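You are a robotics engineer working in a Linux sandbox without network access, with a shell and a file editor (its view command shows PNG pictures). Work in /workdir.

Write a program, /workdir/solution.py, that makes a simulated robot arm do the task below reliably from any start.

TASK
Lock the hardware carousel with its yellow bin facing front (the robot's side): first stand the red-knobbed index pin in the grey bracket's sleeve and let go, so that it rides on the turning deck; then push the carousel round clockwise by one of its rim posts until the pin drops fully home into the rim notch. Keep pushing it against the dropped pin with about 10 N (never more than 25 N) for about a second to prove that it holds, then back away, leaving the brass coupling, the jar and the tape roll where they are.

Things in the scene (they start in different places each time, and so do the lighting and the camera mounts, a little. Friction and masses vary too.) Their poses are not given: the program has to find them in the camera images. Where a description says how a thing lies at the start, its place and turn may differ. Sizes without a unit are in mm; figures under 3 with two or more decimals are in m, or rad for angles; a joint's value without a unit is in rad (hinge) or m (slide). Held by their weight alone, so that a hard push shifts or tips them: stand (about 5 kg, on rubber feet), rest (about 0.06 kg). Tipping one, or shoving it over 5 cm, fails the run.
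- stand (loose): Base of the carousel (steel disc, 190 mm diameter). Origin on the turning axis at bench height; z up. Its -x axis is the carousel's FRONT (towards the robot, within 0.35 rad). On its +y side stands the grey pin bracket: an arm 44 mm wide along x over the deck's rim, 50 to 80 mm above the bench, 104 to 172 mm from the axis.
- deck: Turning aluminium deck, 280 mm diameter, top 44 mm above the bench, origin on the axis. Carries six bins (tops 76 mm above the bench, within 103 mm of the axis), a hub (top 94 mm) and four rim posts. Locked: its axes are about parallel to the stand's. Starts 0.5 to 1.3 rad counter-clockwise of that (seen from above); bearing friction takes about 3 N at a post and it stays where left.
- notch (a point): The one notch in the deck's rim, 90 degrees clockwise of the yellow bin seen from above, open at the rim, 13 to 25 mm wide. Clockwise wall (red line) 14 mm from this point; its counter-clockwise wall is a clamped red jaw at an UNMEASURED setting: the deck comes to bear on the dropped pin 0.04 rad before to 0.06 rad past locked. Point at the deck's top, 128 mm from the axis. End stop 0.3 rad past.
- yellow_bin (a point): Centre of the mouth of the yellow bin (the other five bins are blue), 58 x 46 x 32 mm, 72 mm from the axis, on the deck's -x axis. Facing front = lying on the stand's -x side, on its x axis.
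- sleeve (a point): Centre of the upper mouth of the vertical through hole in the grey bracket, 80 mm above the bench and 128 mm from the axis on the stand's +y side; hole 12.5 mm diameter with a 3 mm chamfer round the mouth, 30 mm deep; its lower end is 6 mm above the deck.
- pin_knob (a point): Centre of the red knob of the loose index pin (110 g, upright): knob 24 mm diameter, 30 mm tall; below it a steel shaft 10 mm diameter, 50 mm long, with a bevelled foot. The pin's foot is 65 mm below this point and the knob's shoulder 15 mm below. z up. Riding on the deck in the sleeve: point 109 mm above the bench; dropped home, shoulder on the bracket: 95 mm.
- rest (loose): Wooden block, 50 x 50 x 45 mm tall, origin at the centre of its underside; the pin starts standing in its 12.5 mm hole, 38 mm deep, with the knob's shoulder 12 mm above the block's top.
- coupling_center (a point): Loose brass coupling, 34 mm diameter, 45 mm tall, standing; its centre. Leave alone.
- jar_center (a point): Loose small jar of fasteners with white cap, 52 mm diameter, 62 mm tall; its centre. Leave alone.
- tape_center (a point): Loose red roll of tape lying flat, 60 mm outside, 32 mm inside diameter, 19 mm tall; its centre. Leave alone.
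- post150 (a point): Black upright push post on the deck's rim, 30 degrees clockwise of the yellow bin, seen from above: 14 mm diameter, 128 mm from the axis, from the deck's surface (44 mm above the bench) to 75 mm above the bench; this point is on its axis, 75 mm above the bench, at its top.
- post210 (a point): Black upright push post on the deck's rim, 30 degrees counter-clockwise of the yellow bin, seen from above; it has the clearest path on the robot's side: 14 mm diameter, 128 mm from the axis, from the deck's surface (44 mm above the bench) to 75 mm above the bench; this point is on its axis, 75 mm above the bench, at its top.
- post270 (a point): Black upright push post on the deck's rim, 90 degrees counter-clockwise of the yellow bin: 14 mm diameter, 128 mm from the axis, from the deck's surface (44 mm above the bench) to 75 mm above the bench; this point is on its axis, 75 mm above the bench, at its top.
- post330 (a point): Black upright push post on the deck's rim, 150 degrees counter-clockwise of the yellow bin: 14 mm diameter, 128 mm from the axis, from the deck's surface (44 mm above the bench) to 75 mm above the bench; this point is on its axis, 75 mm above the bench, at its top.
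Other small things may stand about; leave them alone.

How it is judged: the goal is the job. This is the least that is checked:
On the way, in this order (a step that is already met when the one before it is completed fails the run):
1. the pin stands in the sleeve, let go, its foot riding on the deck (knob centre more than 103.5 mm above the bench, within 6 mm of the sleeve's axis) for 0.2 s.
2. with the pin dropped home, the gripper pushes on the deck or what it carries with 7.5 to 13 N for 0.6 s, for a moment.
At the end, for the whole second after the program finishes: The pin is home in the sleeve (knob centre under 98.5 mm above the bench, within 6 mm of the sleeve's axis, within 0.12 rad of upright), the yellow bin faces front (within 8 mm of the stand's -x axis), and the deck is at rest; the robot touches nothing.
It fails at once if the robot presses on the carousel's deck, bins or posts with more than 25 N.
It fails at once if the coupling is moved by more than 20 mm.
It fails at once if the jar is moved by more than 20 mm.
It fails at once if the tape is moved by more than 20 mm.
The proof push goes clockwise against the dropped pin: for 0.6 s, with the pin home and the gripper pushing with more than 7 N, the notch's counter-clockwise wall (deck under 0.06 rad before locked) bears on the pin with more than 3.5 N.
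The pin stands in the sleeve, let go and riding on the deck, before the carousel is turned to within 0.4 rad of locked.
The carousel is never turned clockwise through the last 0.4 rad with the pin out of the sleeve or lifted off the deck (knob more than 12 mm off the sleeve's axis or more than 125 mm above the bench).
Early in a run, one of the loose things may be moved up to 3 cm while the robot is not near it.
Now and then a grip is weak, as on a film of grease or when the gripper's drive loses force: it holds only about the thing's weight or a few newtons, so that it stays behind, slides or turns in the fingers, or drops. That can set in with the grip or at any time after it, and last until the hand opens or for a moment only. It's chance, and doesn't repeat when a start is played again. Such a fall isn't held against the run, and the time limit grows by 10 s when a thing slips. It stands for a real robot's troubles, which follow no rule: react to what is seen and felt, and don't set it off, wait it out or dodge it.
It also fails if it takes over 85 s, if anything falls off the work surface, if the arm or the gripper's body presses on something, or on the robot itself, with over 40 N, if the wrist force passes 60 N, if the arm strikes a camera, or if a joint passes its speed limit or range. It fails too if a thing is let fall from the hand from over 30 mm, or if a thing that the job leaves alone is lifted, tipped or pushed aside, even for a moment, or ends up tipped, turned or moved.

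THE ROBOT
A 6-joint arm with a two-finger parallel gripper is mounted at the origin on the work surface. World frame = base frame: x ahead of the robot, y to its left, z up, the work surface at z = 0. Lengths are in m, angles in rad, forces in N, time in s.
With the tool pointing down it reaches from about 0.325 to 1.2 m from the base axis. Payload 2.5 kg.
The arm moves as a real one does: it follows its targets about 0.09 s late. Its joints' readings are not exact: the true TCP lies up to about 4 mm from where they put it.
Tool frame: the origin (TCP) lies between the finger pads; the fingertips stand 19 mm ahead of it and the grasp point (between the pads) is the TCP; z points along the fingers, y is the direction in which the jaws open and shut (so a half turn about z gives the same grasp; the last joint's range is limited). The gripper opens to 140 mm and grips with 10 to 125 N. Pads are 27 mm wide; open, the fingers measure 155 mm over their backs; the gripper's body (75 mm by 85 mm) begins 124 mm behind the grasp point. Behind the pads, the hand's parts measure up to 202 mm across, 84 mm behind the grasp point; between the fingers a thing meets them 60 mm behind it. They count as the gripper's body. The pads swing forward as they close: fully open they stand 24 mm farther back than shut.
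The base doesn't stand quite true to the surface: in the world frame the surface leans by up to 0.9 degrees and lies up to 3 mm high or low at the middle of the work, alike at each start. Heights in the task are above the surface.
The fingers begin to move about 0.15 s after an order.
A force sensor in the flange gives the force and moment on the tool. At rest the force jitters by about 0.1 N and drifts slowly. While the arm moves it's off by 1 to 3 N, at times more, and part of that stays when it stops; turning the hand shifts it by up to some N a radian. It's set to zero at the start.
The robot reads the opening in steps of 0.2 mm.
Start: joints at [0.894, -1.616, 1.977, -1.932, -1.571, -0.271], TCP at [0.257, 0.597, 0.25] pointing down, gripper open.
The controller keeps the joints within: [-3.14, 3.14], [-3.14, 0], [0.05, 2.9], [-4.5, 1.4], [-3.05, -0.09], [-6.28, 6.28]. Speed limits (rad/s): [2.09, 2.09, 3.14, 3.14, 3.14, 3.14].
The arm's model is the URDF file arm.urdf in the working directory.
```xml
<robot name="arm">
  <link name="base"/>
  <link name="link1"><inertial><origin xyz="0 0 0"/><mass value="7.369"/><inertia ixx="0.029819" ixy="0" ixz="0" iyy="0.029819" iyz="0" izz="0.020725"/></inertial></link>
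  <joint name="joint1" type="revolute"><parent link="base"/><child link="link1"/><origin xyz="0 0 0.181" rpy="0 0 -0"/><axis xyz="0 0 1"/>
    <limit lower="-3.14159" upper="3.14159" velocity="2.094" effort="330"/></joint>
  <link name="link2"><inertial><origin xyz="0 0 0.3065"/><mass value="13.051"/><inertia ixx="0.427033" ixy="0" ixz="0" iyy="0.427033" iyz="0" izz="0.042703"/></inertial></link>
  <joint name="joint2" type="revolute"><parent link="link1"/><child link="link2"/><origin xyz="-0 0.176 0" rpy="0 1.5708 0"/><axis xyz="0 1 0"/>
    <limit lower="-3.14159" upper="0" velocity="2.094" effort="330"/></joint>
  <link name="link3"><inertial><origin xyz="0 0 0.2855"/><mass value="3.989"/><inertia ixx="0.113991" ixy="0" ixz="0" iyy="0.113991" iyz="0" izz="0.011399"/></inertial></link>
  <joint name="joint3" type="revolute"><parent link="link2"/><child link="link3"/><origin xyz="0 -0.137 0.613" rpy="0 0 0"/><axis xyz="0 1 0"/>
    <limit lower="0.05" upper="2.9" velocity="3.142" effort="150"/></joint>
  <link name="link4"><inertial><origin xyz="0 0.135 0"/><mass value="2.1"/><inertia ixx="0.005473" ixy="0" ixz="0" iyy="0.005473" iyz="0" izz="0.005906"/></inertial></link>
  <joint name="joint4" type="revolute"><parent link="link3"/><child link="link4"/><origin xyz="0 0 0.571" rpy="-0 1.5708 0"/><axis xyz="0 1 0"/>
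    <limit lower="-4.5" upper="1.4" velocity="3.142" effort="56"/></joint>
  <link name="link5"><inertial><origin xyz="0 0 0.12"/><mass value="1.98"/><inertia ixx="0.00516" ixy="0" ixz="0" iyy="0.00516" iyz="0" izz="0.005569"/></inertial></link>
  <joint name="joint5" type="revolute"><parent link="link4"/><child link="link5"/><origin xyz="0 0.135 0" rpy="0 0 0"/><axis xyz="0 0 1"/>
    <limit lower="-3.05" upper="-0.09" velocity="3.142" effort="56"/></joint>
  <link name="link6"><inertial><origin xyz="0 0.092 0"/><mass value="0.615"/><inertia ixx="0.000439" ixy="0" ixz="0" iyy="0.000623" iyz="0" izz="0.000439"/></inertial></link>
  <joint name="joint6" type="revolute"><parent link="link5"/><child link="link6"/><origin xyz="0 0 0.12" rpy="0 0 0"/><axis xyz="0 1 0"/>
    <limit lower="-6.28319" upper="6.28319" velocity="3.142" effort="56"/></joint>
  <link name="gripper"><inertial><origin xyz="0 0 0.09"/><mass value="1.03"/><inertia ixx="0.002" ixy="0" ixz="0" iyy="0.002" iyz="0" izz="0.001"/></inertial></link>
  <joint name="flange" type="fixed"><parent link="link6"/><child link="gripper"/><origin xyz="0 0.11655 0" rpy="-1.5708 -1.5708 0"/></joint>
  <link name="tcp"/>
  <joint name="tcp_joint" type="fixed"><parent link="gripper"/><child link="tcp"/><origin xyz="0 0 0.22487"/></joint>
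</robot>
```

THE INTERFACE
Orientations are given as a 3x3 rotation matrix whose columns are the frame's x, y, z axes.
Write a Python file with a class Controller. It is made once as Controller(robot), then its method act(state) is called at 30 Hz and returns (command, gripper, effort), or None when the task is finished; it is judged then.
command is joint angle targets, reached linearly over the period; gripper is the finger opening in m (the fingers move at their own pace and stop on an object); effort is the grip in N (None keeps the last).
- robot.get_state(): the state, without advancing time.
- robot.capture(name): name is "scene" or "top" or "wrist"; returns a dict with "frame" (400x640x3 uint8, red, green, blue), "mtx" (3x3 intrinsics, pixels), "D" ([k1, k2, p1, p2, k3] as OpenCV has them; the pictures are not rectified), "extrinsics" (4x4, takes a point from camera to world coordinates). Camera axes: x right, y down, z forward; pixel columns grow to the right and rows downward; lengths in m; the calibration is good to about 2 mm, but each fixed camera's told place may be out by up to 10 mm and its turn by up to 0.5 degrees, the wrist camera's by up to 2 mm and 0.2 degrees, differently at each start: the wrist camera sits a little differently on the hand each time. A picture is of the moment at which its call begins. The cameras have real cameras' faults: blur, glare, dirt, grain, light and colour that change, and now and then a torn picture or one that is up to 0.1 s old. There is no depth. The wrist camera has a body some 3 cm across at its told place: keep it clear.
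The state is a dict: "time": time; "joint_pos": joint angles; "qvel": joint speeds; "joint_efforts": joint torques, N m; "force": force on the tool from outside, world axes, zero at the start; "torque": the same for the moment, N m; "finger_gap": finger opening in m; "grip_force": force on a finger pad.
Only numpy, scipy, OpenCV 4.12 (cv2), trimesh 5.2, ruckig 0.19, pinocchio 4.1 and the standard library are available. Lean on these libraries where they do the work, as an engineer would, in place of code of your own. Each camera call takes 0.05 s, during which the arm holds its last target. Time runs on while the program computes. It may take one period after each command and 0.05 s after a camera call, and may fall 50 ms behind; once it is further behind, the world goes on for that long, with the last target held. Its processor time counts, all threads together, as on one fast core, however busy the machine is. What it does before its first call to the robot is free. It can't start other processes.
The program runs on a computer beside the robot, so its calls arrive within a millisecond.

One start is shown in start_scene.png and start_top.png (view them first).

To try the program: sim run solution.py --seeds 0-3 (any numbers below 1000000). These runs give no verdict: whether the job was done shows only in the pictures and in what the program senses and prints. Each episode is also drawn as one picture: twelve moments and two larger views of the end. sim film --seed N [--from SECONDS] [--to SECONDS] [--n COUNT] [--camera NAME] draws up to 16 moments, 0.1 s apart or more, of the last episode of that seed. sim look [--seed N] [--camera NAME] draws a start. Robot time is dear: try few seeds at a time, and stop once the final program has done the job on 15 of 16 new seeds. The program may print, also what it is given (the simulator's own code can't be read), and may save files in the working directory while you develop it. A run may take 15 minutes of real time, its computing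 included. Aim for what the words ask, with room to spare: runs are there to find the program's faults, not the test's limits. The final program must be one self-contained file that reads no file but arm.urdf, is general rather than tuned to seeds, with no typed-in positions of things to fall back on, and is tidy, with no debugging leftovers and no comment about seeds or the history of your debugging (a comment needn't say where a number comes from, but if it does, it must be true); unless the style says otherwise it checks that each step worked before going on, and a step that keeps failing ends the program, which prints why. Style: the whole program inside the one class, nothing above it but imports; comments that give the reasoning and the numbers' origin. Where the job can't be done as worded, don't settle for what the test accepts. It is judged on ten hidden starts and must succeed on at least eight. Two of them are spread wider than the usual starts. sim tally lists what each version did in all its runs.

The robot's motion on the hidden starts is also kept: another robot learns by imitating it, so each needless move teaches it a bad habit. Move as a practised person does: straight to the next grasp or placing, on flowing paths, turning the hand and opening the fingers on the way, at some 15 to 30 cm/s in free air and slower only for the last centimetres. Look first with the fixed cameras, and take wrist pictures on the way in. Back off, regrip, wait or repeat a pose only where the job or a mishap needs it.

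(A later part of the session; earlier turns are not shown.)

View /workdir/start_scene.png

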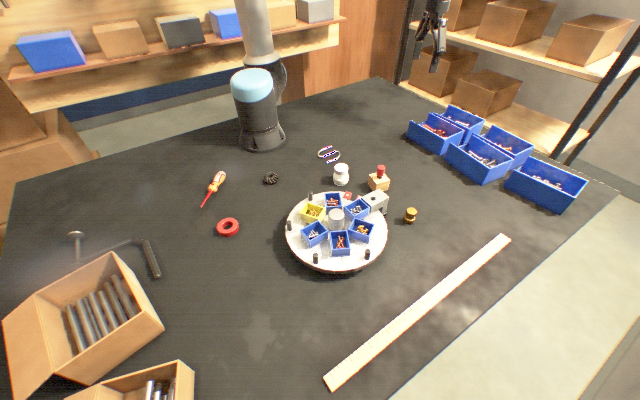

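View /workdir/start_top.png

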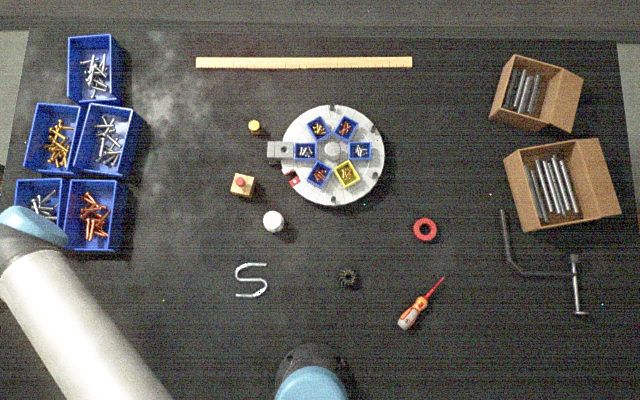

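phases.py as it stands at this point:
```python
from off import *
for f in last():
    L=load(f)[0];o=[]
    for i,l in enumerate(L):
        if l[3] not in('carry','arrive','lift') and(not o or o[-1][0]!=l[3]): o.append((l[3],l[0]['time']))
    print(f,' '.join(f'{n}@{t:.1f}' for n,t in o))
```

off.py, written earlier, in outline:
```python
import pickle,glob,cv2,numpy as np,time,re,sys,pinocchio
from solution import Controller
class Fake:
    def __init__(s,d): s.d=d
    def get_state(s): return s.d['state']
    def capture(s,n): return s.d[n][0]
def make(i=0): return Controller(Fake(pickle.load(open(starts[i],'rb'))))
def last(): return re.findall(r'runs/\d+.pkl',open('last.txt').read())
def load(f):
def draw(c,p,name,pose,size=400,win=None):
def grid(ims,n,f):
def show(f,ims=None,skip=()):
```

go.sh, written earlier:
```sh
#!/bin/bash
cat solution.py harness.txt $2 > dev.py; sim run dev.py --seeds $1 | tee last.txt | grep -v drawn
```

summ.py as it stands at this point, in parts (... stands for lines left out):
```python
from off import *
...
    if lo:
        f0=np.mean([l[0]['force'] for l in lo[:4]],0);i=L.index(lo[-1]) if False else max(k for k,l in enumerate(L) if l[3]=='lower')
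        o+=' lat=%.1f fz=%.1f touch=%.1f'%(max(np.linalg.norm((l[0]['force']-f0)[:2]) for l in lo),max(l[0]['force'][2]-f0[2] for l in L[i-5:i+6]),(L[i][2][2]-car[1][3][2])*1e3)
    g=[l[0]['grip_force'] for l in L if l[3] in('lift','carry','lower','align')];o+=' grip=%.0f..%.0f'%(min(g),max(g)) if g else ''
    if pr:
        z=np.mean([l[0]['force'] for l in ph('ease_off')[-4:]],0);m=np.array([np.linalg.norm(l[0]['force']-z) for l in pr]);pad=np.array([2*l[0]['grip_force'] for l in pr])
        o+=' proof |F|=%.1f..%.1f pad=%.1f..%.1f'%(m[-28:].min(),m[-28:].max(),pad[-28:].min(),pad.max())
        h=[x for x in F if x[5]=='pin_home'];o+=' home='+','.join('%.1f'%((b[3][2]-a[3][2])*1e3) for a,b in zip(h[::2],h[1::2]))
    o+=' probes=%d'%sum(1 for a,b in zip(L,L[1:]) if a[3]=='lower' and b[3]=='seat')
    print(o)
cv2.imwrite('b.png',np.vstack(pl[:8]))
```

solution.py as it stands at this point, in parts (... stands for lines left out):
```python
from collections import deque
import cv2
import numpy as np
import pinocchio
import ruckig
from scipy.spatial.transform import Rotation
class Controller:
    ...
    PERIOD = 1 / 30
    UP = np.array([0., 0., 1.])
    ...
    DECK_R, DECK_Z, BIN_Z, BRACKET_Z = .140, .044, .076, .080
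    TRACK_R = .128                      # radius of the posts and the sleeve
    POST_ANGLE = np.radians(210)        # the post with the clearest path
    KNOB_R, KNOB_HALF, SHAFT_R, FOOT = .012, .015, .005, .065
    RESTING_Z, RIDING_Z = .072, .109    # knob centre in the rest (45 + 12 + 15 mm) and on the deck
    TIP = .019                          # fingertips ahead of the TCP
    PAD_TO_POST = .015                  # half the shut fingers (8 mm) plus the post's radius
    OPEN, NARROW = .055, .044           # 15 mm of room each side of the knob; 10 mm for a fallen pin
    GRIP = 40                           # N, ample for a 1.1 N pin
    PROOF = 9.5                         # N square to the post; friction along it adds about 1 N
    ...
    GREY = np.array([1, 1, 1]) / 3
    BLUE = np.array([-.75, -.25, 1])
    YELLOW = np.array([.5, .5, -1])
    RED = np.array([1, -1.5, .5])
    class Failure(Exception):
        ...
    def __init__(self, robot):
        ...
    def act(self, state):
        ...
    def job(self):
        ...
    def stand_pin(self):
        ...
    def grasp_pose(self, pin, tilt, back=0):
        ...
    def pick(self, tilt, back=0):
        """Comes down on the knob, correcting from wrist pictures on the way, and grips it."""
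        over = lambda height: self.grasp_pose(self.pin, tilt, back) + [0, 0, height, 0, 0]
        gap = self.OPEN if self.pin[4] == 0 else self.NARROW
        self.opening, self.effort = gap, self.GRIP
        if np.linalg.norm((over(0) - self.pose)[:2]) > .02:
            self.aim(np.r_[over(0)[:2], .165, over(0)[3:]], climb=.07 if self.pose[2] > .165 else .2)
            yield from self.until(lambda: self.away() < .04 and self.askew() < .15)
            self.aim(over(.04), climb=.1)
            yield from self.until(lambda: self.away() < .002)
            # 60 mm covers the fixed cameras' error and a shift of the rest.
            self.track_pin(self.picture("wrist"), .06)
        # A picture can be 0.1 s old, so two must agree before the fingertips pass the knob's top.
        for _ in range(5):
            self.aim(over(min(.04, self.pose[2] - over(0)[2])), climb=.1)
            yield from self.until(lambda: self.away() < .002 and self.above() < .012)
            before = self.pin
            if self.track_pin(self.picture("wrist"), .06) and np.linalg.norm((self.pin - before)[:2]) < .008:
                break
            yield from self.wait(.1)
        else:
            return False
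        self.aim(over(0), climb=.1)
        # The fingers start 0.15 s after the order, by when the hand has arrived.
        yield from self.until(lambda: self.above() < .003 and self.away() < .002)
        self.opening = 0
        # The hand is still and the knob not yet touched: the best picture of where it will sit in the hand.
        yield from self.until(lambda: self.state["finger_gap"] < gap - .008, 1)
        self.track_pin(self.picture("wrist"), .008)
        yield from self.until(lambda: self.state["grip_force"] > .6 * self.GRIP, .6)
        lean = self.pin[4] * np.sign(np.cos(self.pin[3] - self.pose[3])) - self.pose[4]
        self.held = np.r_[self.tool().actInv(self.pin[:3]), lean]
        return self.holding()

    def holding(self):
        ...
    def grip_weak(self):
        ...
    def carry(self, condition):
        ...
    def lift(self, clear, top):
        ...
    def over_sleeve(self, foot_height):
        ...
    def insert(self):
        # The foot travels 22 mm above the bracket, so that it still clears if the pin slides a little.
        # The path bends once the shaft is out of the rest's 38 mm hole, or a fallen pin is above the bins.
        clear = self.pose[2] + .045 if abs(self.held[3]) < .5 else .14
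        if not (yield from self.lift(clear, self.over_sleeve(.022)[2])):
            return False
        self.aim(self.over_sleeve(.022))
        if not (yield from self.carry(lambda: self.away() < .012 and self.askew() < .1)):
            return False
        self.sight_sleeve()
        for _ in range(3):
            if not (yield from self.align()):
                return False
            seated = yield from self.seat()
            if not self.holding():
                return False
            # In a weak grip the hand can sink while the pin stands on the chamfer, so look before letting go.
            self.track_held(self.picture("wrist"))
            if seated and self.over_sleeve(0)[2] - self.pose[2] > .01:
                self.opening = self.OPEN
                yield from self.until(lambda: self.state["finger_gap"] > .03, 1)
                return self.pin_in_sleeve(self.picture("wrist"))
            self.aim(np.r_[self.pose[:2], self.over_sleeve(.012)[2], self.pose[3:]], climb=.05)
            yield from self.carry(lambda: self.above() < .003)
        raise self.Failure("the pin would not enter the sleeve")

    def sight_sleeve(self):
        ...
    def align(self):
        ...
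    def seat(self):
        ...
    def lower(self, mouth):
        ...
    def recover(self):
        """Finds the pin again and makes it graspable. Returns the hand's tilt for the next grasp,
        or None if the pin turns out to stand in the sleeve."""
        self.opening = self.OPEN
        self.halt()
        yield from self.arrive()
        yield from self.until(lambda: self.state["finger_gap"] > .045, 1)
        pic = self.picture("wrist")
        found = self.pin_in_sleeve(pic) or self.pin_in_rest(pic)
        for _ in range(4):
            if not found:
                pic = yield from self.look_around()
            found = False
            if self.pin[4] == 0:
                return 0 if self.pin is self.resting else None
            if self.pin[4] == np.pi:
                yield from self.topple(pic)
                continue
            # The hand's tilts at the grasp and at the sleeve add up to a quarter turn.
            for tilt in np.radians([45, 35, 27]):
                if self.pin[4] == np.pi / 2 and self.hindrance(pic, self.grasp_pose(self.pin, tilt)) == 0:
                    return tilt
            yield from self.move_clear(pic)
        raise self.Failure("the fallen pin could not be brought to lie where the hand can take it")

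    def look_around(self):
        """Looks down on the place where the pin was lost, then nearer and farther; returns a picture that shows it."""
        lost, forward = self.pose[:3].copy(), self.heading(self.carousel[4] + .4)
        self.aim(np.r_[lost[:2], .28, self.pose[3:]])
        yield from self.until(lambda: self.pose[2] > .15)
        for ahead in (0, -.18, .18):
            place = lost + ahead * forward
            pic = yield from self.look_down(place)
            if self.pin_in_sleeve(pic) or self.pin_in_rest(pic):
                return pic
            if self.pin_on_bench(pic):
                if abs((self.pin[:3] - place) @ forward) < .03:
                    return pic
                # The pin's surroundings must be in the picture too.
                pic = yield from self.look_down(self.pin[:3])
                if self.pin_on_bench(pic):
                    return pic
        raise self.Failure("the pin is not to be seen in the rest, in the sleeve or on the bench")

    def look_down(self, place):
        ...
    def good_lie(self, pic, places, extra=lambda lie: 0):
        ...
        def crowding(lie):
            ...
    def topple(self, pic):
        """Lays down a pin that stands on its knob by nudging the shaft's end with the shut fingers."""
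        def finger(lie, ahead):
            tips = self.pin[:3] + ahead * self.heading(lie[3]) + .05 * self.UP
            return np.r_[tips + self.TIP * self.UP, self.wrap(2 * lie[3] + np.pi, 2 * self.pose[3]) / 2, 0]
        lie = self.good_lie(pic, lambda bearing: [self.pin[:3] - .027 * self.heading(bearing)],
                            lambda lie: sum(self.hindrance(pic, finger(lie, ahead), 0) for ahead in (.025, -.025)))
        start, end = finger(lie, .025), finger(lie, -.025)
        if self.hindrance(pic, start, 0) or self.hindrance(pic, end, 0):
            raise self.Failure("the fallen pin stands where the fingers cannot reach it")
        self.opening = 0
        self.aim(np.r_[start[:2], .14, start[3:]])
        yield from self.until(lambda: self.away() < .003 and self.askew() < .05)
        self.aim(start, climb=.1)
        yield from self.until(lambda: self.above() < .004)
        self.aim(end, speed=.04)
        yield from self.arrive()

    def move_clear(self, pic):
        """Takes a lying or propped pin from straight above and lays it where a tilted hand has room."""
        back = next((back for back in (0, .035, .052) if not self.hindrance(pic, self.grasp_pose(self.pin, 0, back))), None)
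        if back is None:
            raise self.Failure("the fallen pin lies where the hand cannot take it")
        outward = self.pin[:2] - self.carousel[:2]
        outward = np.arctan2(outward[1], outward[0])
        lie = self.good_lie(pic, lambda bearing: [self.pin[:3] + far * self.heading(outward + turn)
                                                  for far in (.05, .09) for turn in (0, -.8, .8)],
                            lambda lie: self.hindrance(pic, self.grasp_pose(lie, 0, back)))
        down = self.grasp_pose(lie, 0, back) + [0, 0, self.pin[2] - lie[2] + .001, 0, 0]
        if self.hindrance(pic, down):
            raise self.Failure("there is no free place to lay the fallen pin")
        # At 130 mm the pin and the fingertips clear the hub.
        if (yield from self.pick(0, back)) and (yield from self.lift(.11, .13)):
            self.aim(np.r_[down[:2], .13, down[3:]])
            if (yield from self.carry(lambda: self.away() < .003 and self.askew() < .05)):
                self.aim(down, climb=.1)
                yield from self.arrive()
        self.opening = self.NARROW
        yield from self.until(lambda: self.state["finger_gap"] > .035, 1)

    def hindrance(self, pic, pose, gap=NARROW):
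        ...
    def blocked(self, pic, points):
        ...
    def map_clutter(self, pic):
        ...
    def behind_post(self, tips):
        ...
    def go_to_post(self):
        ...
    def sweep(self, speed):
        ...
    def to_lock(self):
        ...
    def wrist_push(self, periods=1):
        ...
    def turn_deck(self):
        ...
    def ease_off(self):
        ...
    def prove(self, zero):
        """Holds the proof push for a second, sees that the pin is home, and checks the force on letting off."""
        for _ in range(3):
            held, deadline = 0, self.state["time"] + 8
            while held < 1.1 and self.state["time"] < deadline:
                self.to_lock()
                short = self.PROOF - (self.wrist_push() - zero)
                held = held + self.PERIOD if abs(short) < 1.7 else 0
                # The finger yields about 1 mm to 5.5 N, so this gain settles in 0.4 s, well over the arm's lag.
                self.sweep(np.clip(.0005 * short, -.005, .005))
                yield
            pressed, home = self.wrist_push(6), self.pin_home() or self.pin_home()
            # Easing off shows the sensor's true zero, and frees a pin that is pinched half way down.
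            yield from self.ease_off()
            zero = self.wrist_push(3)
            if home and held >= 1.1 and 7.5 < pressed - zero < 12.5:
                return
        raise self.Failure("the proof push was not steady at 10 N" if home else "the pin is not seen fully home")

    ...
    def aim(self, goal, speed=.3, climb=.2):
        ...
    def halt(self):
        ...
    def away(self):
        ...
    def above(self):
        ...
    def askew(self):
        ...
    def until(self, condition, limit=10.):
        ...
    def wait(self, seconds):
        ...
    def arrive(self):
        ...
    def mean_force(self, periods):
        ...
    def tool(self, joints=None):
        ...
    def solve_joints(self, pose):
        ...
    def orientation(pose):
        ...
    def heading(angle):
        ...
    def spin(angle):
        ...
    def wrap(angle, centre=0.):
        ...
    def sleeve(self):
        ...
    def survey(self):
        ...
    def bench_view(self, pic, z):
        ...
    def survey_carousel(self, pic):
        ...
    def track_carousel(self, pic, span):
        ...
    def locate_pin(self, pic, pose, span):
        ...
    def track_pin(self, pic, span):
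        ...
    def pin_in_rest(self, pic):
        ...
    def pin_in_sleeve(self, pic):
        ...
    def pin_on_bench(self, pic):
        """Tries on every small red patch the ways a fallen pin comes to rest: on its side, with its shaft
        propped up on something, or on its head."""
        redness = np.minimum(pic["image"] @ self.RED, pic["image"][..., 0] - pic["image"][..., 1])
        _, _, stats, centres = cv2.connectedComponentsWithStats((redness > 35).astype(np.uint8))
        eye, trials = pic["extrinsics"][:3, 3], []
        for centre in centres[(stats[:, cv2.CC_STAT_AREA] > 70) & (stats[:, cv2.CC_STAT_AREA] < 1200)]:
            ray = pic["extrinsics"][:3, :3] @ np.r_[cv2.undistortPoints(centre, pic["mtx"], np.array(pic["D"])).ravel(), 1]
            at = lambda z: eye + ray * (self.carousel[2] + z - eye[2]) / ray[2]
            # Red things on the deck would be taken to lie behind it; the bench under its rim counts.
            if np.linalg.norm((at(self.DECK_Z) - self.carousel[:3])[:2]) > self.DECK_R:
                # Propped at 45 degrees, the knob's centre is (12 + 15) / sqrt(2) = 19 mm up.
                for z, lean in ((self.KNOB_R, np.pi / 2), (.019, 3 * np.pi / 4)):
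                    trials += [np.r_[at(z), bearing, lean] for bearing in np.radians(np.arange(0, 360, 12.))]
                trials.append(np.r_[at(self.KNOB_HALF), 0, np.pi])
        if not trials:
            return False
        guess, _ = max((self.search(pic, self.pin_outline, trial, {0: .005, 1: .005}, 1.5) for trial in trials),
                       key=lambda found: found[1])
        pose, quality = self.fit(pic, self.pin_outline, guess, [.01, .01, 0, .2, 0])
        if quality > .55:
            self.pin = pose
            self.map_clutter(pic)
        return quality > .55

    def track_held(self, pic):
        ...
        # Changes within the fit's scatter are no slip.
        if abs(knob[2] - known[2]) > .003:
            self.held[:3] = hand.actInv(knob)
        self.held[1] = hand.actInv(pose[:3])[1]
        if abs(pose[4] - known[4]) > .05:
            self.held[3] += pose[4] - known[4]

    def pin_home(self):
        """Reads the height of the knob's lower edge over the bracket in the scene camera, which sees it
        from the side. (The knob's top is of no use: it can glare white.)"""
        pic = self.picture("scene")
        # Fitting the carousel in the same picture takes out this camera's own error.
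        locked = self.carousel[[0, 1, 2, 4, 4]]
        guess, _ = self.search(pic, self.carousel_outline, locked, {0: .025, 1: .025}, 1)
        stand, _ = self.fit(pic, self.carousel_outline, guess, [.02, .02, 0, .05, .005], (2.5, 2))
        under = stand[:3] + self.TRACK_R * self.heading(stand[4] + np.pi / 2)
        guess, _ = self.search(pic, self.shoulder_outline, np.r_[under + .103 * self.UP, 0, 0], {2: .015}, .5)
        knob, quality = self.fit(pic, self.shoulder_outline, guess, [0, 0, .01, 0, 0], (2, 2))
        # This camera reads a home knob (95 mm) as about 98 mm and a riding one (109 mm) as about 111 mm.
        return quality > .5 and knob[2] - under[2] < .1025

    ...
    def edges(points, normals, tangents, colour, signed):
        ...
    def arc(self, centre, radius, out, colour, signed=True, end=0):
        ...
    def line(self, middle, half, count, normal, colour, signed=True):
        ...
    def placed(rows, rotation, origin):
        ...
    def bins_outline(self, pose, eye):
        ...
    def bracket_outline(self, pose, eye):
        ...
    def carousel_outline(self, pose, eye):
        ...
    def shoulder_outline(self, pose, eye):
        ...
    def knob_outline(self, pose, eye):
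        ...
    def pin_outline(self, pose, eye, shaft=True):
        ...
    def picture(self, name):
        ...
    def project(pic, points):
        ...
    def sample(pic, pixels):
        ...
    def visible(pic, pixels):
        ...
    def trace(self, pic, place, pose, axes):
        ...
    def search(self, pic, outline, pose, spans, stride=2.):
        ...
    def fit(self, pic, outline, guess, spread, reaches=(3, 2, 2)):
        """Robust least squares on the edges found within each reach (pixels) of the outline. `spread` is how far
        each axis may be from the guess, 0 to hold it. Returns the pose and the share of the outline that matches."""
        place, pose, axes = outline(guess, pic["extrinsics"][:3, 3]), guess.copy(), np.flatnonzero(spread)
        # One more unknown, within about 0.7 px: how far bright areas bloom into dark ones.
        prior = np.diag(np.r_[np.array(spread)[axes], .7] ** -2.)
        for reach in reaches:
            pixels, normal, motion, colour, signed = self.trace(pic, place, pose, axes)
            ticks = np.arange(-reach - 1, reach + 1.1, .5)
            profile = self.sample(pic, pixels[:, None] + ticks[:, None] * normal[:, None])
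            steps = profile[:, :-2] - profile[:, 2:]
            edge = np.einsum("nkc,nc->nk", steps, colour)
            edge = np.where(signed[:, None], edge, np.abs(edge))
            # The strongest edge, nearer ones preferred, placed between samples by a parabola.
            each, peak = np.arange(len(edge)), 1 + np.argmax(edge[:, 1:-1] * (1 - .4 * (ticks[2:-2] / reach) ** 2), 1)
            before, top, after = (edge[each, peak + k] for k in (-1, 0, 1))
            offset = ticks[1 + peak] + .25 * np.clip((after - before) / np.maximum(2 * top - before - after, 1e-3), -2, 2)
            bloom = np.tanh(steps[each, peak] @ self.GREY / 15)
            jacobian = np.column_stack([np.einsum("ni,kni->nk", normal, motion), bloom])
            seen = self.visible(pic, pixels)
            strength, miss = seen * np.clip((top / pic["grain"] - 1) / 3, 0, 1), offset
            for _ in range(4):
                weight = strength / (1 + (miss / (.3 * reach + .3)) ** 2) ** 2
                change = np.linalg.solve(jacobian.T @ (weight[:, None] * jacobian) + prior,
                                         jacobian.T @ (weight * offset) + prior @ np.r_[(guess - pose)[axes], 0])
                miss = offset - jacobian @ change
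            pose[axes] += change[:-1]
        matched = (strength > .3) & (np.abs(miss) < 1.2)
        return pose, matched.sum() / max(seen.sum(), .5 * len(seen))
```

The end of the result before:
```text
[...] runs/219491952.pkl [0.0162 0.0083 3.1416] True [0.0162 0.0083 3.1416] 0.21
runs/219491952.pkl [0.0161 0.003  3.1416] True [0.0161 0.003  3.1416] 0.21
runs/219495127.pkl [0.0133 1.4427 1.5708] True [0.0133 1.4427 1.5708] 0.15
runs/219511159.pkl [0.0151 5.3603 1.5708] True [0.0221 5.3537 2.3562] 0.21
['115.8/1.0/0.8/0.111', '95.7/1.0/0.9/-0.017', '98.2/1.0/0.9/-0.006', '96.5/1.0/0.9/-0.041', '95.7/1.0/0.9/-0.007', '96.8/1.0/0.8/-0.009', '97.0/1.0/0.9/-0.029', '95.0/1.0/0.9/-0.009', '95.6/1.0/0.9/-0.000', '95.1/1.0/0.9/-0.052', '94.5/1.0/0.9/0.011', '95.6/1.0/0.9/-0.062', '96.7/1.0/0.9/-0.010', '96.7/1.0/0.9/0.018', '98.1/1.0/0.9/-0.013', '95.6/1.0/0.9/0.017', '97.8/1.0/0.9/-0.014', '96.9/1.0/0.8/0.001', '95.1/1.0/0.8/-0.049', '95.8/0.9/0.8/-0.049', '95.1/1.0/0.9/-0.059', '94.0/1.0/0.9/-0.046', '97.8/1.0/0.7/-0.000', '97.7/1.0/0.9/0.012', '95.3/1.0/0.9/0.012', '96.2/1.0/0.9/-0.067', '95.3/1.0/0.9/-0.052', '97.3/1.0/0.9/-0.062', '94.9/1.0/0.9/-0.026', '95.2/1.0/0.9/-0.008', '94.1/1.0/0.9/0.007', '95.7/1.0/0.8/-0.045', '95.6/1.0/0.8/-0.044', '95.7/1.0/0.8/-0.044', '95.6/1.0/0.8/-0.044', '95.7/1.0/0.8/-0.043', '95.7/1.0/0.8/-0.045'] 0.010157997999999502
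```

```bash
cd /workdir; python - <<'E'
s=open('solution.py').read()
def R(a,b):
    global s
    assert s.count(a)==1,(a,s.count(a)); s=s.replace(a,b)
R('''                # Propped at 45 degrees, the knob's centre is (12 + 15) / sqrt(2) = 19 mm up.
                for z, lean in ((self.KNOB_R, np.pi / 2), (.019, 3 * np.pi / 4)):
                    trials += [np.r_[at(z), bearing, lean] for bearing in np.radians(np.arange(0, 360, 12.))]
''','''                trials += [np.r_[at(self.KNOB_R), bearing, np.pi / 2] for bearing in np.radians(np.arange(0, 360, 12.))]
''')
R('"""Tries on every small red patch the ways a fallen pin comes to rest: on its side, with its shaft\n        propped up on something, or on its head."""','"""Tries the ways a fallen pin comes to rest, on its side or on its head, on every small red patch."""')
a=s.index('        for _ in range(4):\n            if not found'); b=s.index('    def look_around')
s=s[:a]+'''        nudged = False
        for _ in range(5):
            if not found:
                pic = yield from self.look_around()
            if self.pin[4] == 0:
                return 0 if self.pin is self.resting else None
            if self.pin[4] == np.pi / 2:
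                # The hand's tilts at the grasp and at the sleeve add up to a quarter turn.
                for tilt in np.radians([45, 35, 27]):
                    if not self.hindrance(pic, self.grasp_pose(self.pin, tilt)):
                        return tilt
            # A pin that is still on its head after a nudge is leaning on something.
            nudged = self.pin[4] == np.pi and not nudged and (yield from self.topple(pic))
            if not nudged:
                yield from self.move_clear(pic)
        raise self.Failure("the fallen pin could not be brought to lie where the hand can take it")

'''+s[b:]
R('''            raise self.Failure("the fallen pin stands where the fingers cannot reach it")
''','''            return False
''')
R("        self.aim(end, speed=.04)\n        yield from self.arrive()\n","        self.aim(end, speed=.04)\n        yield from self.arrive()\n        return True\n")
R('''"""Lays down a pin that stands on its knob by nudging the shaft's end with the shut fingers."""''','''"""Lays down a pin that stands on its knob by nudging the shaft's end, if the shut fingers have room."""''')
R('''"""Takes a lying or propped pin from straight above and lays it where a tilted hand has room."""
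''','''"""Takes a fallen pin from straight above, by knob or shaft, and puts it where a tilted hand has room."""
        backs = (0, .035, .052)
        if self.pin[4] == np.pi:
            # On its head it has only the knob to offer, but from any side.
            turned = (np.r_[self.pin[:3], bearing, np.pi] for bearing in self.pose[3] + np.pi + np.radians([0, 45, -45, 90]))
            self.pin, backs = min(turned, key=lambda pin: self.hindrance(pic, self.grasp_pose(pin, 0))), (0,)
''')
R("for back in (0, .035, .052) if","for back in backs if")
R("def pin_home(self):","def seen_locked(self):")
R("pressed, home = self.wrist_push(6), self.pin_home() or self.pin_home()","pressed = self.wrist_push(6)\n            locked = any(self.seen_locked() for _ in range(2))      # one picture may be torn")
R("if home and held","if locked and held")
R('10 N" if home else "the pin is not seen fully home")','10 N" if locked else\n                           "the pin is not seen home with the yellow bin in front")')
R('''"""Reads the height of the knob's lower edge over the bracket in the scene camera, which sees it
        from the side. (The knob's top is of no use: it can glare white.)"""''','''"""Whether the scene camera shows the yellow bin in front and the pin home. It sees the knob from the
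        side, so the height is read from the lower edge. (The top is of no use: it can glare white.)"""''')
R('''        # This camera reads a home knob (95 mm) as about 98 mm and a riding one (109 mm) as about 111 mm.
        return quality > .5 and knob[2] - under[2] < .1025''','''        # Home is 95 mm and riding 109 mm, at about 4 mm a pixel; 0.11 rad is 8 mm at the yellow bin.
        return quality > .5 and knob[2] - under[2] < .1015 and abs(stand[3] - stand[4]) < .11''')
open('solution.py','w').write(s)
E
sed -i "s/x\[5\]=='pin_home'/x[5]=='seen_locked'/" summ.py
cat sab_drop.txt > sab_c.txt; cat >> sab_c.txt <<'E'
_la=Controller.look_around
def _l(s):
    first=not hasattr(s,'_n'); s._n=1
    pic=yield from _la(s)
    if first and s.pin[4]!=np.pi: raise s.Failure('TEST END: not on its head')
    return pic
Controller.look_around=_l
E
./go.sh 26,30-36 sab_c.txt | grep -v "runs/\|printed\|drop at\|neither"; python phases.py
```

```text
seed 26: ran (31.77 s, 0.28 s of it while the program computed)
  peaks (forces smoothed over 0.04 s; joint_speed as a share of its limit): {'wrist_N': 12.28, 'joint_speed': 0.68}
    Done: the pin is home and held the proof push.
seed 30: ran (8.67 s, 0.41 s of it while the program computed)
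  peaks (forces smoothed over 0.04 s; joint_speed as a share of its limit): {'wrist_N': 3.31, 'joint_speed': 0.31}
    Stopped: TEST END: not on its head.
seed 31: ran (8.2 s, 0.27 s of it while the program computed)
  peaks (forces smoothed over 0.04 s; joint_speed as a share of its limit): {'wrist_N': 3.33, 'joint_speed': 0.28}
    Stopped: TEST END: not on its head.
seed 32: ran (8.76 s, 0.23 s of it while the program computed)
  peaks (forces smoothed over 0.04 s; joint_speed as a share of its limit): {'wrist_N': 2.87, 'joint_speed': 0.25}
    Stopped: TEST END: not on its head.
seed 33: ran (7.49 s, 0.07 s of it while the program computed)
  peaks (forces smoothed over 0.04 s; joint_speed as a share of its limit): {'wrist_N': 3.77, 'joint_speed': 0.26}
    Stopped: TEST END: not on its head.
seed 34: ran (21.18 s, 0.23 s of it while the program computed)
  peaks (forces smoothed over 0.04 s; joint_speed as a share of its limit): {'wrist_N': 10.29, 'joint_speed': 0.55}
    Done: the pin is home and held the proof push.
seed 35: ran (7.88 s, 0.2 s of it while the program computed)
  peaks (forces smoothed over 0.04 s; joint_speed as a share of its limit): {'wrist_N': 2.9, 'joint_speed': 0.26}
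    Stopped: TEST END: not on its head.
seed 36: ran (9.06 s, 0.33 s of it while the program computed)
  peaks (forces smoothed over 0.04 s; joint_speed as a share of its limit): {'wrist_N': 3.18, 'joint_speed': 0.27}
    Stopped: TEST END: not on its head.
8 run
runs/219637856.pkl pick@0.0 recover@4.6 look_down@5.5 topple@6.6 look_around@10.0 look_down@10.5 pick@11.9 align@19.9 lower@19.9 insert@22.0 go_to_post@22.3 turn_deck@24.6 prove@28.2 ease_off@29.4 job@29.7 @30.5
runs/219609093.pkl pick@0.0 recover@4.5 look_down@5.4 @7.3
runs/219607859.pkl pick@0.0 recover@4.5 look_down@4.9 @6.8
runs/219606970.pkl pick@0.0 recover@4.5 look_down@5.3 @7.4
runs/219622479.pkl pick@0.0 recover@4.1 look_down@5.1 @6.1
runs/219661087.pkl pick@0.0 recover@3.5 pick@4.3 recover@5.7 pick@6.6 align@9.3 lower@9.4 insert@11.7 go_to_post@11.9 turn_deck@14.2 prove@17.6 ease_off@18.8 job@19.1 @19.9
runs/219625846.pkl pick@0.0 recover@4.3 look_down@5.4 @6.5
runs/219642547.pkl pick@0.0 recover@5.1 look_down@5.6 @7.7
```

```bash
cd /workdir; sed -n 85,440p solution.py; wc solution.py; awk 'length>120{print FILENAME": "FNR": "length}' solution.py
```

```bash
cd /workdir; python - <<'E'
from off import *
c=make();rng=np.random.default_rng(0);bad=0
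for k in range(40000):
    m=rng.integers(4)
    try:
        if m==0: c.halt()
        elif m==1: c.aim(c.goal+rng.normal(size=5)*10**rng.uniform(-6,-2)*(rng.random(5)>.4),climb=rng.choice([.05,.1,.2]))
        elif m==2: c.aim(np.r_[c.pose[:2],rng.uniform(.05,.2),c.pose[3:]],climb=.1)
        else: c.aim(np.r_[rng.uniform(.3,.7,2),rng.uniform(.05,.2),rng.uniform(0,2),rng.choice([0,0,.7])],speed=rng.choice([.05,.3]))
    except Exception as e: bad+=1;print(str(e)[:100]);c.velocity[:]=0;c.acceleration[:]=0;continue
    t=rng.integers(0,60)/30
    for axes,path in c.paths: c.pose[axes],c.velocity[axes],c.acceleration[axes]=path.at_time(t)
print(bad)
E
```

```text
        self.survey()
        yield from self.stand_pin()
        yield from self.go_to_post()
        zero = yield from self.turn_deck()
        yield from self.prove(zero)
        self.aim(self.goal + [0, 0, .06, 0, 0])
        yield from self.arrive()
        print("Done: the pin is home and held the proof push.")

    # ---------------------------------------------------------------- standing the pin in the sleeve

    def stand_pin(self):
        tilt = 0
        for _ in range(5):
            if (yield from self.pick(tilt)) and (yield from self.insert()):
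                return
            if self.held is None:
                self.survey()       # the wrist camera never saw the pin where the fixed cameras put it
                continue
            print("The pin is neither in the hand nor seen in the sleeve; looking for it.")
            tilt = yield from self.recover()
            if tilt is None:
                return
        raise self.Failure("the pin did not reach the sleeve in five tries")

    def grasp_pose(self, pin, tilt, back=0):
        if pin[4] == 0:
            # This yaw keeps half the carousel in the wrist picture at the sleeve. The pads cover the
            # whole knob, with the tips 11 mm above the rest.
            return np.r_[pin[:3] + .003 * self.UP, self.carousel[4] + .4, 0]
        # A lying pin: the hand leans over the knob's top, camera uppermost, lowest pad corner 4 mm
        # above the bench (the pads are 27 mm wide). `back` moves the grasp from the knob to the shaft.
        height = self.TIP * np.cos(tilt) + .0135 * np.sin(tilt) + .004 - self.KNOB_R
        return np.r_[pin[:3] - back * self.heading(pin[3]) + height * self.UP, self.wrap(pin[3] + np.pi, 1), -tilt]

    def pick(self, tilt, back=0):
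        """Comes down on the knob, correcting from wrist pictures on the way, and grips it."""
        over = lambda height: self.grasp_pose(self.pin, tilt, back) + [0, 0, height, 0, 0]
        gap = self.OPEN if self.pin[4] == 0 else self.NARROW
        self.opening, self.effort = gap, self.GRIP
        if np.linalg.norm((over(0) - self.pose)[:2]) > .02:
            self.aim(np.r_[over(0)[:2], .165, over(0)[3:]], climb=.07 if self.pose[2] > .165 else .2)
            yield from self.until(lambda: self.away() < .04 and self.askew() < .15)
            self.aim(over(.04), climb=.1)
            yield from self.until(lambda: self.away() < .002)
            # 60 mm covers the fixed cameras' error and a shift of the rest.
            self.track_pin(self.picture("wrist"), .06)
        # A picture can be 0.1 s old, so two must agree before the fingertips pass the knob's top.
        for _ in range(5):
            self.aim(over(min(.04, self.pose[2] - over(0)[2])), climb=.1)
            yield from self.until(lambda: self.away() < .002 and self.above() < .012)
            before = self.pin
            if self.track_pin(self.picture("wrist"), .06) and np.linalg.norm((self.pin - before)[:2]) < .008:
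                break
            yield from self.wait(.1)
        else:
            return False
        self.aim(over(0), climb=.1)
        # The fingers start 0.15 s after the order, by when the hand has arrived.
        yield from self.until(lambda: self.above() < .003 and self.away() < .002)
        self.opening = 0
        # The hand is still and the knob not yet touched: the best picture of where it will sit in the hand.
        yield from self.until(lambda: self.state["finger_gap"] < gap - .008, 1)
        self.track_pin(self.picture("wrist"), .008)
        yield from self.until(lambda: self.state["grip_force"] > .6 * self.GRIP, .6)
        lean = self.pin[4] * np.sign(np.cos(self.pin[3] - self.pose[3])) - self.pose[4]
        self.held = np.r_[self.tool().actInv(self.pin[:3]), lean]
        return self.holding()

    def holding(self):
        """The jaws stand on the 24 mm knob or the 10 mm shaft and have felt it within the last 0.2 s."""
        return .006 < self.state["finger_gap"] < .03 and max(s["grip_force"] for s in self.recent) > .3

    def grip_weak(self):
        return self.state["grip_force"] < .6 * self.GRIP

    def carry(self, condition):
        """Moves on until the condition is met or the pin is lost; squeezes harder if the grip fades."""
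        while not condition() and self.holding():
            if self.grip_weak():
                self.effort = 2 * self.GRIP
            yield
        return self.holding()

    def lift(self, clear, top):
        """Lifts straight up towards `top` until past `clear`. A grip that fails at once is given up,
        since the pin has hardly left its support and can simply be gripped again."""
        start = self.pose[2]
        self.aim(np.r_[self.pose[:2], top, self.pose[3:]])
        yield from self.until(lambda: self.pose[2] > start + .008 or self.grip_weak())
        return not self.grip_weak() and (yield from self.carry(lambda: self.pose[2] > clear))

    def over_sleeve(self, foot_height):
        """Hand pose that holds the pin upright with its foot this far above the sleeve's mouth."""
        tilt = -self.held[3]
        # A hand that leans far does so outwards over the bracket, where nothing is in its way.
        pose = np.r_[0, 0, 0, self.carousel[4] + (np.pi / 2 if tilt > .5 else .4), tilt]
        pose[:3] = self.sleeve() + (foot_height + self.FOOT) * self.UP - self.orientation(pose) @ self.held[:3]
        return pose

    def insert(self):
        # The foot travels 22 mm above the bracket, so that it still clears if the pin slides a little.
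        # The path bends once the shaft is out of the rest's 38 mm hole, or a fallen pin is above the bins.
        clear = self.pose[2] + .045 if abs(self.held[3]) < .5 else .14
        if not (yield from self.lift(clear, self.over_sleeve(.022)[2])):
            return False
        self.aim(self.over_sleeve(.022))
        if not (yield from self.carry(lambda: self.away() < .012 and self.askew() < .1)):
            return False
        self.sight_sleeve()
        for _ in range(3):
            if not (yield from self.align()):
                return False
            seated = yield from self.seat()
            if not self.holding():
                return False
            # In a weak grip the hand can sink while the pin stands on the chamfer, so look before letting go.
            self.track_held(self.picture("wrist"))
            if seated and self.over_sleeve(0)[2] - self.pose[2] > .01:
                self.opening = self.OPEN
                yield from self.until(lambda: self.state["finger_gap"] > .03, 1)
                return self.pin_in_sleeve(self.picture("wrist"))
            self.aim(np.r_[self.pose[:2], self.over_sleeve(.012)[2], self.pose[3:]], climb=.05)
            yield from self.carry(lambda: self.above() < .003)
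        raise self.Failure("the pin would not enter the sleeve")

    def sight_sleeve(self):
        """Measures sleeve and pin in one picture, so that the camera's and the arm's errors cancel."""
        pic = self.picture("wrist")
        self.track_held(pic)
        return self.track_carousel(pic, .055)

    def align(self):
        """Brings the foot over the mouth and takes the deciding picture there, with the hand all but still."""
        for _ in range(6):
            self.aim(self.over_sleeve(.012), climb=.05)
            if not (yield from self.carry(lambda: self.away() < .0002 and self.above() < .001 and self.askew() < .002)):
                return False
            yield from self.wait(.06)
            if self.sight_sleeve() and np.all(np.abs(self.over_sleeve(.012) - self.goal) < [.004, .004, .008, .1, .03]):
                return True
        raise self.Failure("the wrist camera could not fix the sleeve")

    def seat(self):
        """Lowers the pin through the sleeve. The chamfer's friction can hold a foot that lands on it;
        the foot is then stepped 2.8 mm at a time (about the bore's play), on the way in which it sinks."""
        steps = .0028 * np.array([(-1, 0), (1, 0), (0, 1), (0, -1), (-2, 0), (2, 0), (0, 2), (0, -2),
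                                  (-1.5, 1.5), (1.5, 1.5), (1.5, -1.5), (-1.5, -1.5)])
        steps = deque(steps @ self.spin(self.pose[3])[:2, :2].T)
        best = mouth = self.over_sleeve(0)
        deepest = depth = yield from self.lower(mouth)
        # 12 mm down, the shaft is well past the chamfer.
        while depth < .012 and steps and self.holding():
            self.aim(self.pose + [0, 0, .004, 0, 0])
            yield from self.until(lambda: self.above() < .001)
            mouth = best + np.r_[steps[0], 0, 0, 0]
            self.aim(np.r_[mouth[:2], self.goal[2], mouth[3:]])
            yield from self.until(lambda: self.away() < .0005)
            depth = yield from self.lower(mouth)
            if depth > deepest + .0006:
                best, deepest = mouth, depth
            else:
                steps.popleft()
        return depth >= .012

    def lower(self, mouth):
        """Lowers until the foot touches, giving way sideways; returns how far below the mouth it got."""
        self.aim(np.r_[mouth[:2], self.pose[2], mouth[3:]])
        deck, zero, speed = self.BRACKET_Z - self.DECK_Z, self.mean_force(4), 0
        while True:
            force, sunk = self.state["force"] - zero, mouth[2] - self.pose[2]
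            if force[2] > (2.5 if sunk > deck - .007 else 3.5) or sunk > deck + .007 or not self.holding():
                break
            # The arm yields about 1 mm to 14 N and stops 0.1 s late: slow where contact can come.
            to_chamfer, to_deck = max(-sunk, sunk - .007, 0), max(deck - .002 - sunk, 0)
            speed = min(speed + .3 * self.PERIOD, .016 + 4 * to_chamfer, .009 + 3.5 * to_deck, .06)
            sideways = (force[:2] - np.clip(force[:2], -1.2, 1.2)) * (sunk > .002)
            self.offset[:3] += np.r_[.001 * sideways, -speed] * self.PERIOD
            yield
        # Taking the target back to where the hand is keeps the lag from building up force.
        reached = self.tool().translation[2]
        self.offset[2] += reached - self.pose[2]
        yield
        return mouth[2] - reached

    # ---------------------------------------------------------------- after a slip

    def recover(self):
        """Finds the pin again and makes it graspable. Returns the hand's tilt for the next grasp,
        or None if the pin turns out to stand in the sleeve."""
        self.opening = self.OPEN
        self.halt()
        yield from self.arrive()
        yield from self.until(lambda: self.state["finger_gap"] > .045, 1)
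        pic = self.picture("wrist")
        found = self.pin_in_sleeve(pic) or self.pin_in_rest(pic)
        nudged = False
        for _ in range(5):
            if not found:
                pic = yield from self.look_around()
            if self.pin[4] == 0:
                return 0 if self.pin is self.resting else None
            if self.pin[4] == np.pi / 2:
                # The hand's tilts at the grasp and at the sleeve add up to a quarter turn.
                for tilt in np.radians([45, 35, 27]):
                    if not self.hindrance(pic, self.grasp_pose(self.pin, tilt)):
                        return tilt
            # A pin that is still on its head after a nudge is leaning on something.
            nudged = self.pin[4] == np.pi and not nudged and (yield from self.topple(pic))
            if not nudged:
                yield from self.move_clear(pic)
        raise self.Failure("the fallen pin could not be brought to lie where the hand can take it")

    def look_around(self):
        """Looks down on the place where the pin was lost, then nearer and farther; returns a picture that shows it."""
        lost, forward = self.pose[:3].copy(), self.heading(self.carousel[4] + .4)
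        self.aim(np.r_[lost[:2], .28, self.pose[3:]])
        yield from self.until(lambda: self.pose[2] > .15)
        for ahead in (0, -.18, .18):
            place = lost + ahead * forward
            pic = yield from self.look_down(place)
            if self.pin_in_sleeve(pic) or self.pin_in_rest(pic):
                return pic
            if self.pin_on_bench(pic):
                if abs((self.pin[:3] - place) @ forward) < .03:
                    return pic
                # The pin's surroundings must be in the picture too.
                pic = yield from self.look_down(self.pin[:3])
                if self.pin_on_bench(pic):
                    return pic
        raise self.Failure("the pin is not to be seen in the rest, in the sleeve or on the bench")

    def look_down(self, place):
        # From 280 mm up, the bench seen ahead of the fingers spans 260 mm, centred 80 mm ahead of the TCP.
        yaw = self.carousel[4] + .4
        spot = (place - .08 * self.heading(yaw))[:2]
        self.aim(np.r_[spot * max(1, .36 / np.linalg.norm(spot)), .28, yaw, 0])
        yield from self.arrive()
        pic = self.picture("wrist")
        self.track_carousel(pic, .055)
        return pic

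    def good_lie(self, pic, places, extra=lambda lie: 0):
        """Of the places (a function of the pin's bearing), the lying pose with most room for pin and hand."""
        def crowding(lie):
            along = lie[:3] + np.linspace(-.085, .025, 12)[:, None] * self.heading(lie[3])
            across = .02 * self.heading(lie[3] + np.pi / 2)
            return (5 * self.blocked(pic, np.vstack([along - across, along, along + across])) + 5 * extra(lie)
                    + self.hindrance(pic, self.grasp_pose(lie, np.pi / 4))
                    + .1 * abs(self.wrap(lie[3] - self.pin[3])) * (self.pin[4] < np.pi))
        bench = self.carousel[2] + self.KNOB_R
        return min((np.r_[place[:2], bench, bearing, np.pi / 2] for bearing in np.radians(np.arange(0, 360, 30.))
                    for place in places(bearing)), key=crowding)

    def topple(self, pic):
        """Lays down a pin that stands on its knob by nudging the shaft's end, if the shut fingers have room."""
        def finger(lie, ahead):
            tips = self.pin[:3] + ahead * self.heading(lie[3]) + .05 * self.UP
            return np.r_[tips + self.TIP * self.UP, self.wrap(2 * lie[3] + np.pi, 2 * self.pose[3]) / 2, 0]
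        lie = self.good_lie(pic, lambda bearing: [self.pin[:3] - .027 * self.heading(bearing)],
                            lambda lie: sum(self.hindrance(pic, finger(lie, ahead), 0) for ahead in (.025, -.025)))
        start, end = finger(lie, .025), finger(lie, -.025)
        if self.hindrance(pic, start, 0) or self.hindrance(pic, end, 0):
            return False
        self.opening = 0
        self.aim(np.r_[start[:2], .14, start[3:]])
        yield from self.until(lambda: self.away() < .003 and self.askew() < .05)
        self.aim(start, climb=.1)
        yield from self.until(lambda: self.above() < .004)
        self.aim(end, speed=.04)
        yield from self.arrive()
        return True

    def move_clear(self, pic):
        """Takes a fallen pin from straight above, by knob or shaft, and puts it where a tilted hand has room."""
        backs = (0, .035, .052)
        if self.pin[4] == np.pi:
            # On its head it has only the knob to offer, but from any side.
            turned = (np.r_[self.pin[:3], bearing, np.pi] for bearing in self.pose[3] + np.pi + np.radians([0, 45, -45, 90]))
            self.pin, backs = min(turned, key=lambda pin: self.hindrance(pic, self.grasp_pose(pin, 0))), (0,)
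        back = next((back for back in backs if not self.hindrance(pic, self.grasp_pose(self.pin, 0, back))), None)
        if back is None:
            raise self.Failure("the fallen pin lies where the hand cannot take it")
        outward = self.pin[:2] - self.carousel[:2]
        outward = np.arctan2(outward[1], outward[0])
        lie = self.good_lie(pic, lambda bearing: [self.pin[:3] + far * self.heading(outward + turn)
                                                  for far in (.05, .09) for turn in (0, -.8, .8)],
                            lambda lie: self.hindrance(pic, self.grasp_pose(lie, 0, back)))
        down = self.grasp_pose(lie, 0, back) + [0, 0, self.pin[2] - lie[2] + .001, 0, 0]
        if self.hindrance(pic, down):
            raise self.Failure("there is no free place to lay the fallen pin")
        # At 130 mm the pin and the fingertips clear the hub.
        if (yield from self.pick(0, back)) and (yield from self.lift(.11, .13)):
            self.aim(np.r_[down[:2], .13, down[3:]])
            if (yield from self.carry(lambda: self.away() < .003 and self.askew() < .05)):
                self.aim(down, climb=.1)
                yield from self.arrive()
        self.opening = self.NARROW
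        yield from self.until(lambda: self.state["finger_gap"] > .035, 1)

    def hindrance(self, pic, pose, gap=NARROW):
        """Number of points of the hand that would meet something in this pose; many if it is out of reach."""
        frame = self.orientation(pose)
        # The wrist, 0.34 m behind the TCP, must keep away from the arm's own base.
        if np.linalg.norm((pose[:3] - .34 * frame[:, 2])[:2]) < .3:
            return 1000
        # Pads, knuckles and linkage as boxes, a few millimetres larger than the task and the pictures show them.
        pads, knuckles, links = gap / 2 + np.array([.011, .02, .034])
        boxes = (np.mgrid[-.016:.016:3j, -pads:pads:7j, -.02:self.TIP:5j],
                 np.mgrid[-.018:.018:3j, -knuckles:knuckles:9j, -.06:-.03:3j],
                 np.mgrid[-.022:.022:3j, -links:links:11j, -.13:-.07:5j])
        points = np.vstack([box.reshape(3, -1).T for box in boxes])
        return self.blocked(pic, pose[:3] + points @ frame.T)

    def blocked(self, pic, points):
        """Number of the points that lie in the carousel or may lie in another thing."""
        local = (points - self.carousel[:3]) @ self.spin(self.carousel[4])
        radius, z = np.hypot(local[:, 0], local[:, 1]), local[:, 2]
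        posts = self.TRACK_R * self.heading(self.carousel[3] - self.carousel[4] + np.radians([150, 210, 270, 330]))
        # The task's sizes plus about 5 mm: deck, bins, hub, posts, bracket.
        hit = (radius < .145) & (z < .049) | (radius < .108) & (z < .081) | (radius < .035) & (z < .099)
        hit |= (np.linalg.norm(local[:, None, :2] - posts[:, :2], axis=2).min(1) < .015) & (z < .08)
        hit |= (np.abs(local[:, 0]) < .028) & (np.abs(local[:, 1] - .14) < .04) & (z < .085)
        # A point inside a loose thing (62 mm tall at most) is seen against that thing, not against the bench.
        # Space that the picture does not show is not taken to be free.
        pixels = self.project(pic, points)
        u, v = np.clip(pixels, 0, [639, 399]).astype(int).T
        return np.count_nonzero(hit | (z < .067) & ((pic["clutter"][v, u] > 0) | ~self.visible(pic, pixels)))

    def map_clutter(self, pic):
        """Marks what is brighter or more colourful than the bench, other than the carousel and the pin."""
        bench = cv2.medianBlur(cv2.resize(pic["frame"], None, fx=.25, fy=.25, interpolation=cv2.INTER_AREA), 41)
        difference = pic["image"] - cv2.resize(bench, (640, 400))
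        clutter = ((difference.max(2) > 45) | (np.ptp(difference, axis=2) > 28)).astype(np.uint8)
        eye, ring = pic["extrinsics"][:3, 3], self.heading(np.radians(np.arange(0, 360, 10.)))
        bracket = self.bracket_outline(self.carousel, eye)(self.carousel)[:, :3]
        for part in (self.carousel[:3] + self.DECK_R * ring + self.DECK_Z * self.UP,
                     np.vstack([bracket, bracket * [1, 1, 0]]),
                     self.pin_outline(self.pin, eye)(self.pin)[:, :3]):
            hull = cv2.convexHull(self.project(pic, part).astype(np.int32))
            cv2.fillConvexPoly(clutter, hull, 0)
            cv2.polylines(clutter, [hull], True, 0, 9)
        pic["clutter"] = cv2.morphologyEx(clutter, cv2.MORPH_OPEN, np.ones((5, 5), np.uint8))

    # ---------------------------------------------------------------- turning and proving

    def behind_post(self, tips):
        """Shut fingers 8 mm behind the post, a finger's flat back towards it, tips this high above the bench."""
        angle = self.carousel[3] + self.POST_ANGLE
        point = self.TRACK_R * self.heading(angle) + (self.PAD_TO_POST + .008) * self.heading(angle + np.pi / 2)
        return np.r_[self.carousel[:3] + point + (tips + self.TIP) * self.UP, angle - np.pi, 0]

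    def go_to_post(self):
        # At 140 mm the tips clear the riding pin's top (124 mm) and everything else on the carousel.
        cruise = self.behind_post(.14)
        self.aim(np.r_[self.pose[:2], cruise[2], self.pose[3:]])
  943  6715 53594 solution.py
solution.py: 363: 125
solution.py: 697: 123
solution.py: 872: 122
solution.py: 889: 123
solution.py: 931: 122
```

```text

[ruckig] error in step 2 in dof: 3 for t sync: 0.000000 input: 
inp.synchronization = Synchronizati

[ruckig] error in step 2 in dof: 3 for t sync: 0.000000 input: 
inp.synchronization = Synchronizati

[ruckig] error in step 2 in dof: 3 for t sync: 0.000000 input: 
inp.synchronization = Synchronizati

[ruckig] error in step 2 in dof: 2 for t sync: 0.000000 input: 
inp.synchronization = Synchronizati

[ruckig] error in step 2 in dof: 3 for t sync: 0.000000 input: 
inp.synchronization = Synchronizati

[ruckig] error in step 2 in dof: 3 for t sync: 0.000000 input: 
inp.synchronization = Synchronizati

[ruckig] error in step 2 in dof: 2 for t sync: 0.000000 input: 
inp.synchronization = Synchronizati

[ruckig] error in step 2 in dof: 2 for t sync: 0.000000 input: 
inp.synchronization = Synchronizati

[ruckig] error in step 2 in dof: 2 for t sync: 0.000000 input: 
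inp.synchronization = Synchronizati

[ruckig] error in step 2 in dof: 2 for t sync: 0.000000 input: 
inp.synchronization = Synchronizati

[ruckig] error in step 2 in dof: 3 for t sync: 0.000000 input: 
inp.synchronization = Synchronizati

[ruckig] error in step 2 in dof: 2 for t sync: 0.000000 input: 
inp.synchronization = Synchronizati

[ruckig] error in step 2 in dof: 2 for t sync: 0.000000 input: 
inp.synchronization = Synchronizati

[ruckig] error in step 2 in dof: 2 for t sync: 0.000000 input: 
inp.synchronization = Synchronizati

[ruckig] error in step 2 in dof: 2 for t sync: 0.000000 input: 
inp.synchronization = Synchronizati

[ruckig] error in step 2 in dof: 2 for t sync: 0.000000 input: 
inp.synchronization = Synchronizati

[ruckig] error in step 2 in dof: 2 for t sync: 0.000000 input: 
inp.synchronization = Synchronizati

[ruckig] error in step 2 in dof: 2 for t sync: 0.000000 input: 
inp.synchronization = Synchronizati

[ruckig] error in step 2 in dof: 2 for t sync: 0.000000 input: 
inp.synchronization = Synchronizati

[ruckig] error in step 2 in dof: 2 for t sync: 0.000000 input: 
inp.synchronization = Synchronizati

[ruckig] error in step 2 in dof: 3 for t sync: 0.000000 input: 
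inp.synchronization = Synchronizati

[ruckig] error in step 2 in dof: 3 for t sync: 0.000000 input: 
inp.synchronization = Synchronizati

[ruckig] error in step 2 in dof: 0 for t sync: 0.000000 input: 
inp.synchronization = Synchronizati

[ruckig] error in step 2 in dof: 2 for t sync: 0.000000 input: 
inp.synchronization = Synchronizati

[ruckig] error in step 2 in dof: 3 for t sync: 0.000000 input: 
inp.synchronization = Synchronizati

[ruckig] error in step 2 in dof: 3 for t sync: 0.000000 input: 
inp.synchronization = Synchronizati

[ruckig] error in step 2 in dof: 2 for t sync: 0.000000 input: 
inp.synchronization = Synchronizati

[ruckig] error in step 2 in dof: 2 for t sync: 0.000000 input: 
inp.synchronization = Synchronizati

[ruckig] error in step 2 in dof: 2 for t sync: 0.000000 input: 
inp.synchronization = Synchronizati

[ruckig] error in step 2 in dof: 3 for t sync: 0.000000 input: 
inp.synchronization = Synchronizati

[ruckig] error in step 2 in dof: 3 for t sync: 0.000000 input: 
inp.synchronization = Synchronizati

[ruckig] error in step 2 in dof: 2 for t sync: 0.000000 input: 
inp.synchronization = Synchronizati

[ruckig] error in step 2 in dof: 2 for t sync: 0.000000 input: 
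inp.synchronization = Synchronizati

[ruckig] error in step 2 in dof: 3 for t sync: 0.000000 input: 
inp.synchronization = Synchronizati

[ruckig] error in step 2 in dof: 2 for t sync: 0.000000 input: 
inp.synchronization = Synchronizati

[ruckig] error in step 2 in dof: 2 for t sync: 0.000000 input: 
inp.synchronization = Synchronizati

[ruckig] error in step 2 in dof: 2 for t sync: 0.000000 input: 
inp.synchronization = Synchronizati

[ruckig] error in step 2 in dof: 3 for t sync: 0.000000 input: 
inp.synchronization = Synchronizati

[ruckig] error in step 2 in dof: 2 for t sync: 0.000000 input: 
inp.synchronization = Synchronizati

[ruckig] error in step 2 in dof: 3 for t sync: 0.000000 input: 
inp.synchronization = Synchronizati

[ruckig] error in step 2 in dof: 3 for t sync: 0.000000 input: 
inp.synchronization = Synchronizati

[ruckig] error in step 2 in dof: 3 for t sync: 0.000000 input: 
inp.synchronization = Synchronizati

[ruckig] error in step 2 in dof: 2 for t sync: 0.000000 input: 
inp.synchronization = Synchronizati

[ruckig] error in step 2 in dof: 3 for t sync: 0.000000 input: 
inp.synchronization = Synchronizati

[ruckig] error in step 2 in dof: 3 for t sync: 0.000000 input: 
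inp.synchronization = Synchronizati

[ruckig] error in step 2 in dof: 3 for t sync: 0.000000 input: 
inp.synchronization = Synchronizati

[ruckig] error in step 2 in dof: 2 for t sync: 0.000000 input: 
inp.synchronization = Synchronizati

[ruckig] error in step 2 in dof: 3 for t sync: 0.000000 input: 
inp.synchronization = Synchronizati
48
```

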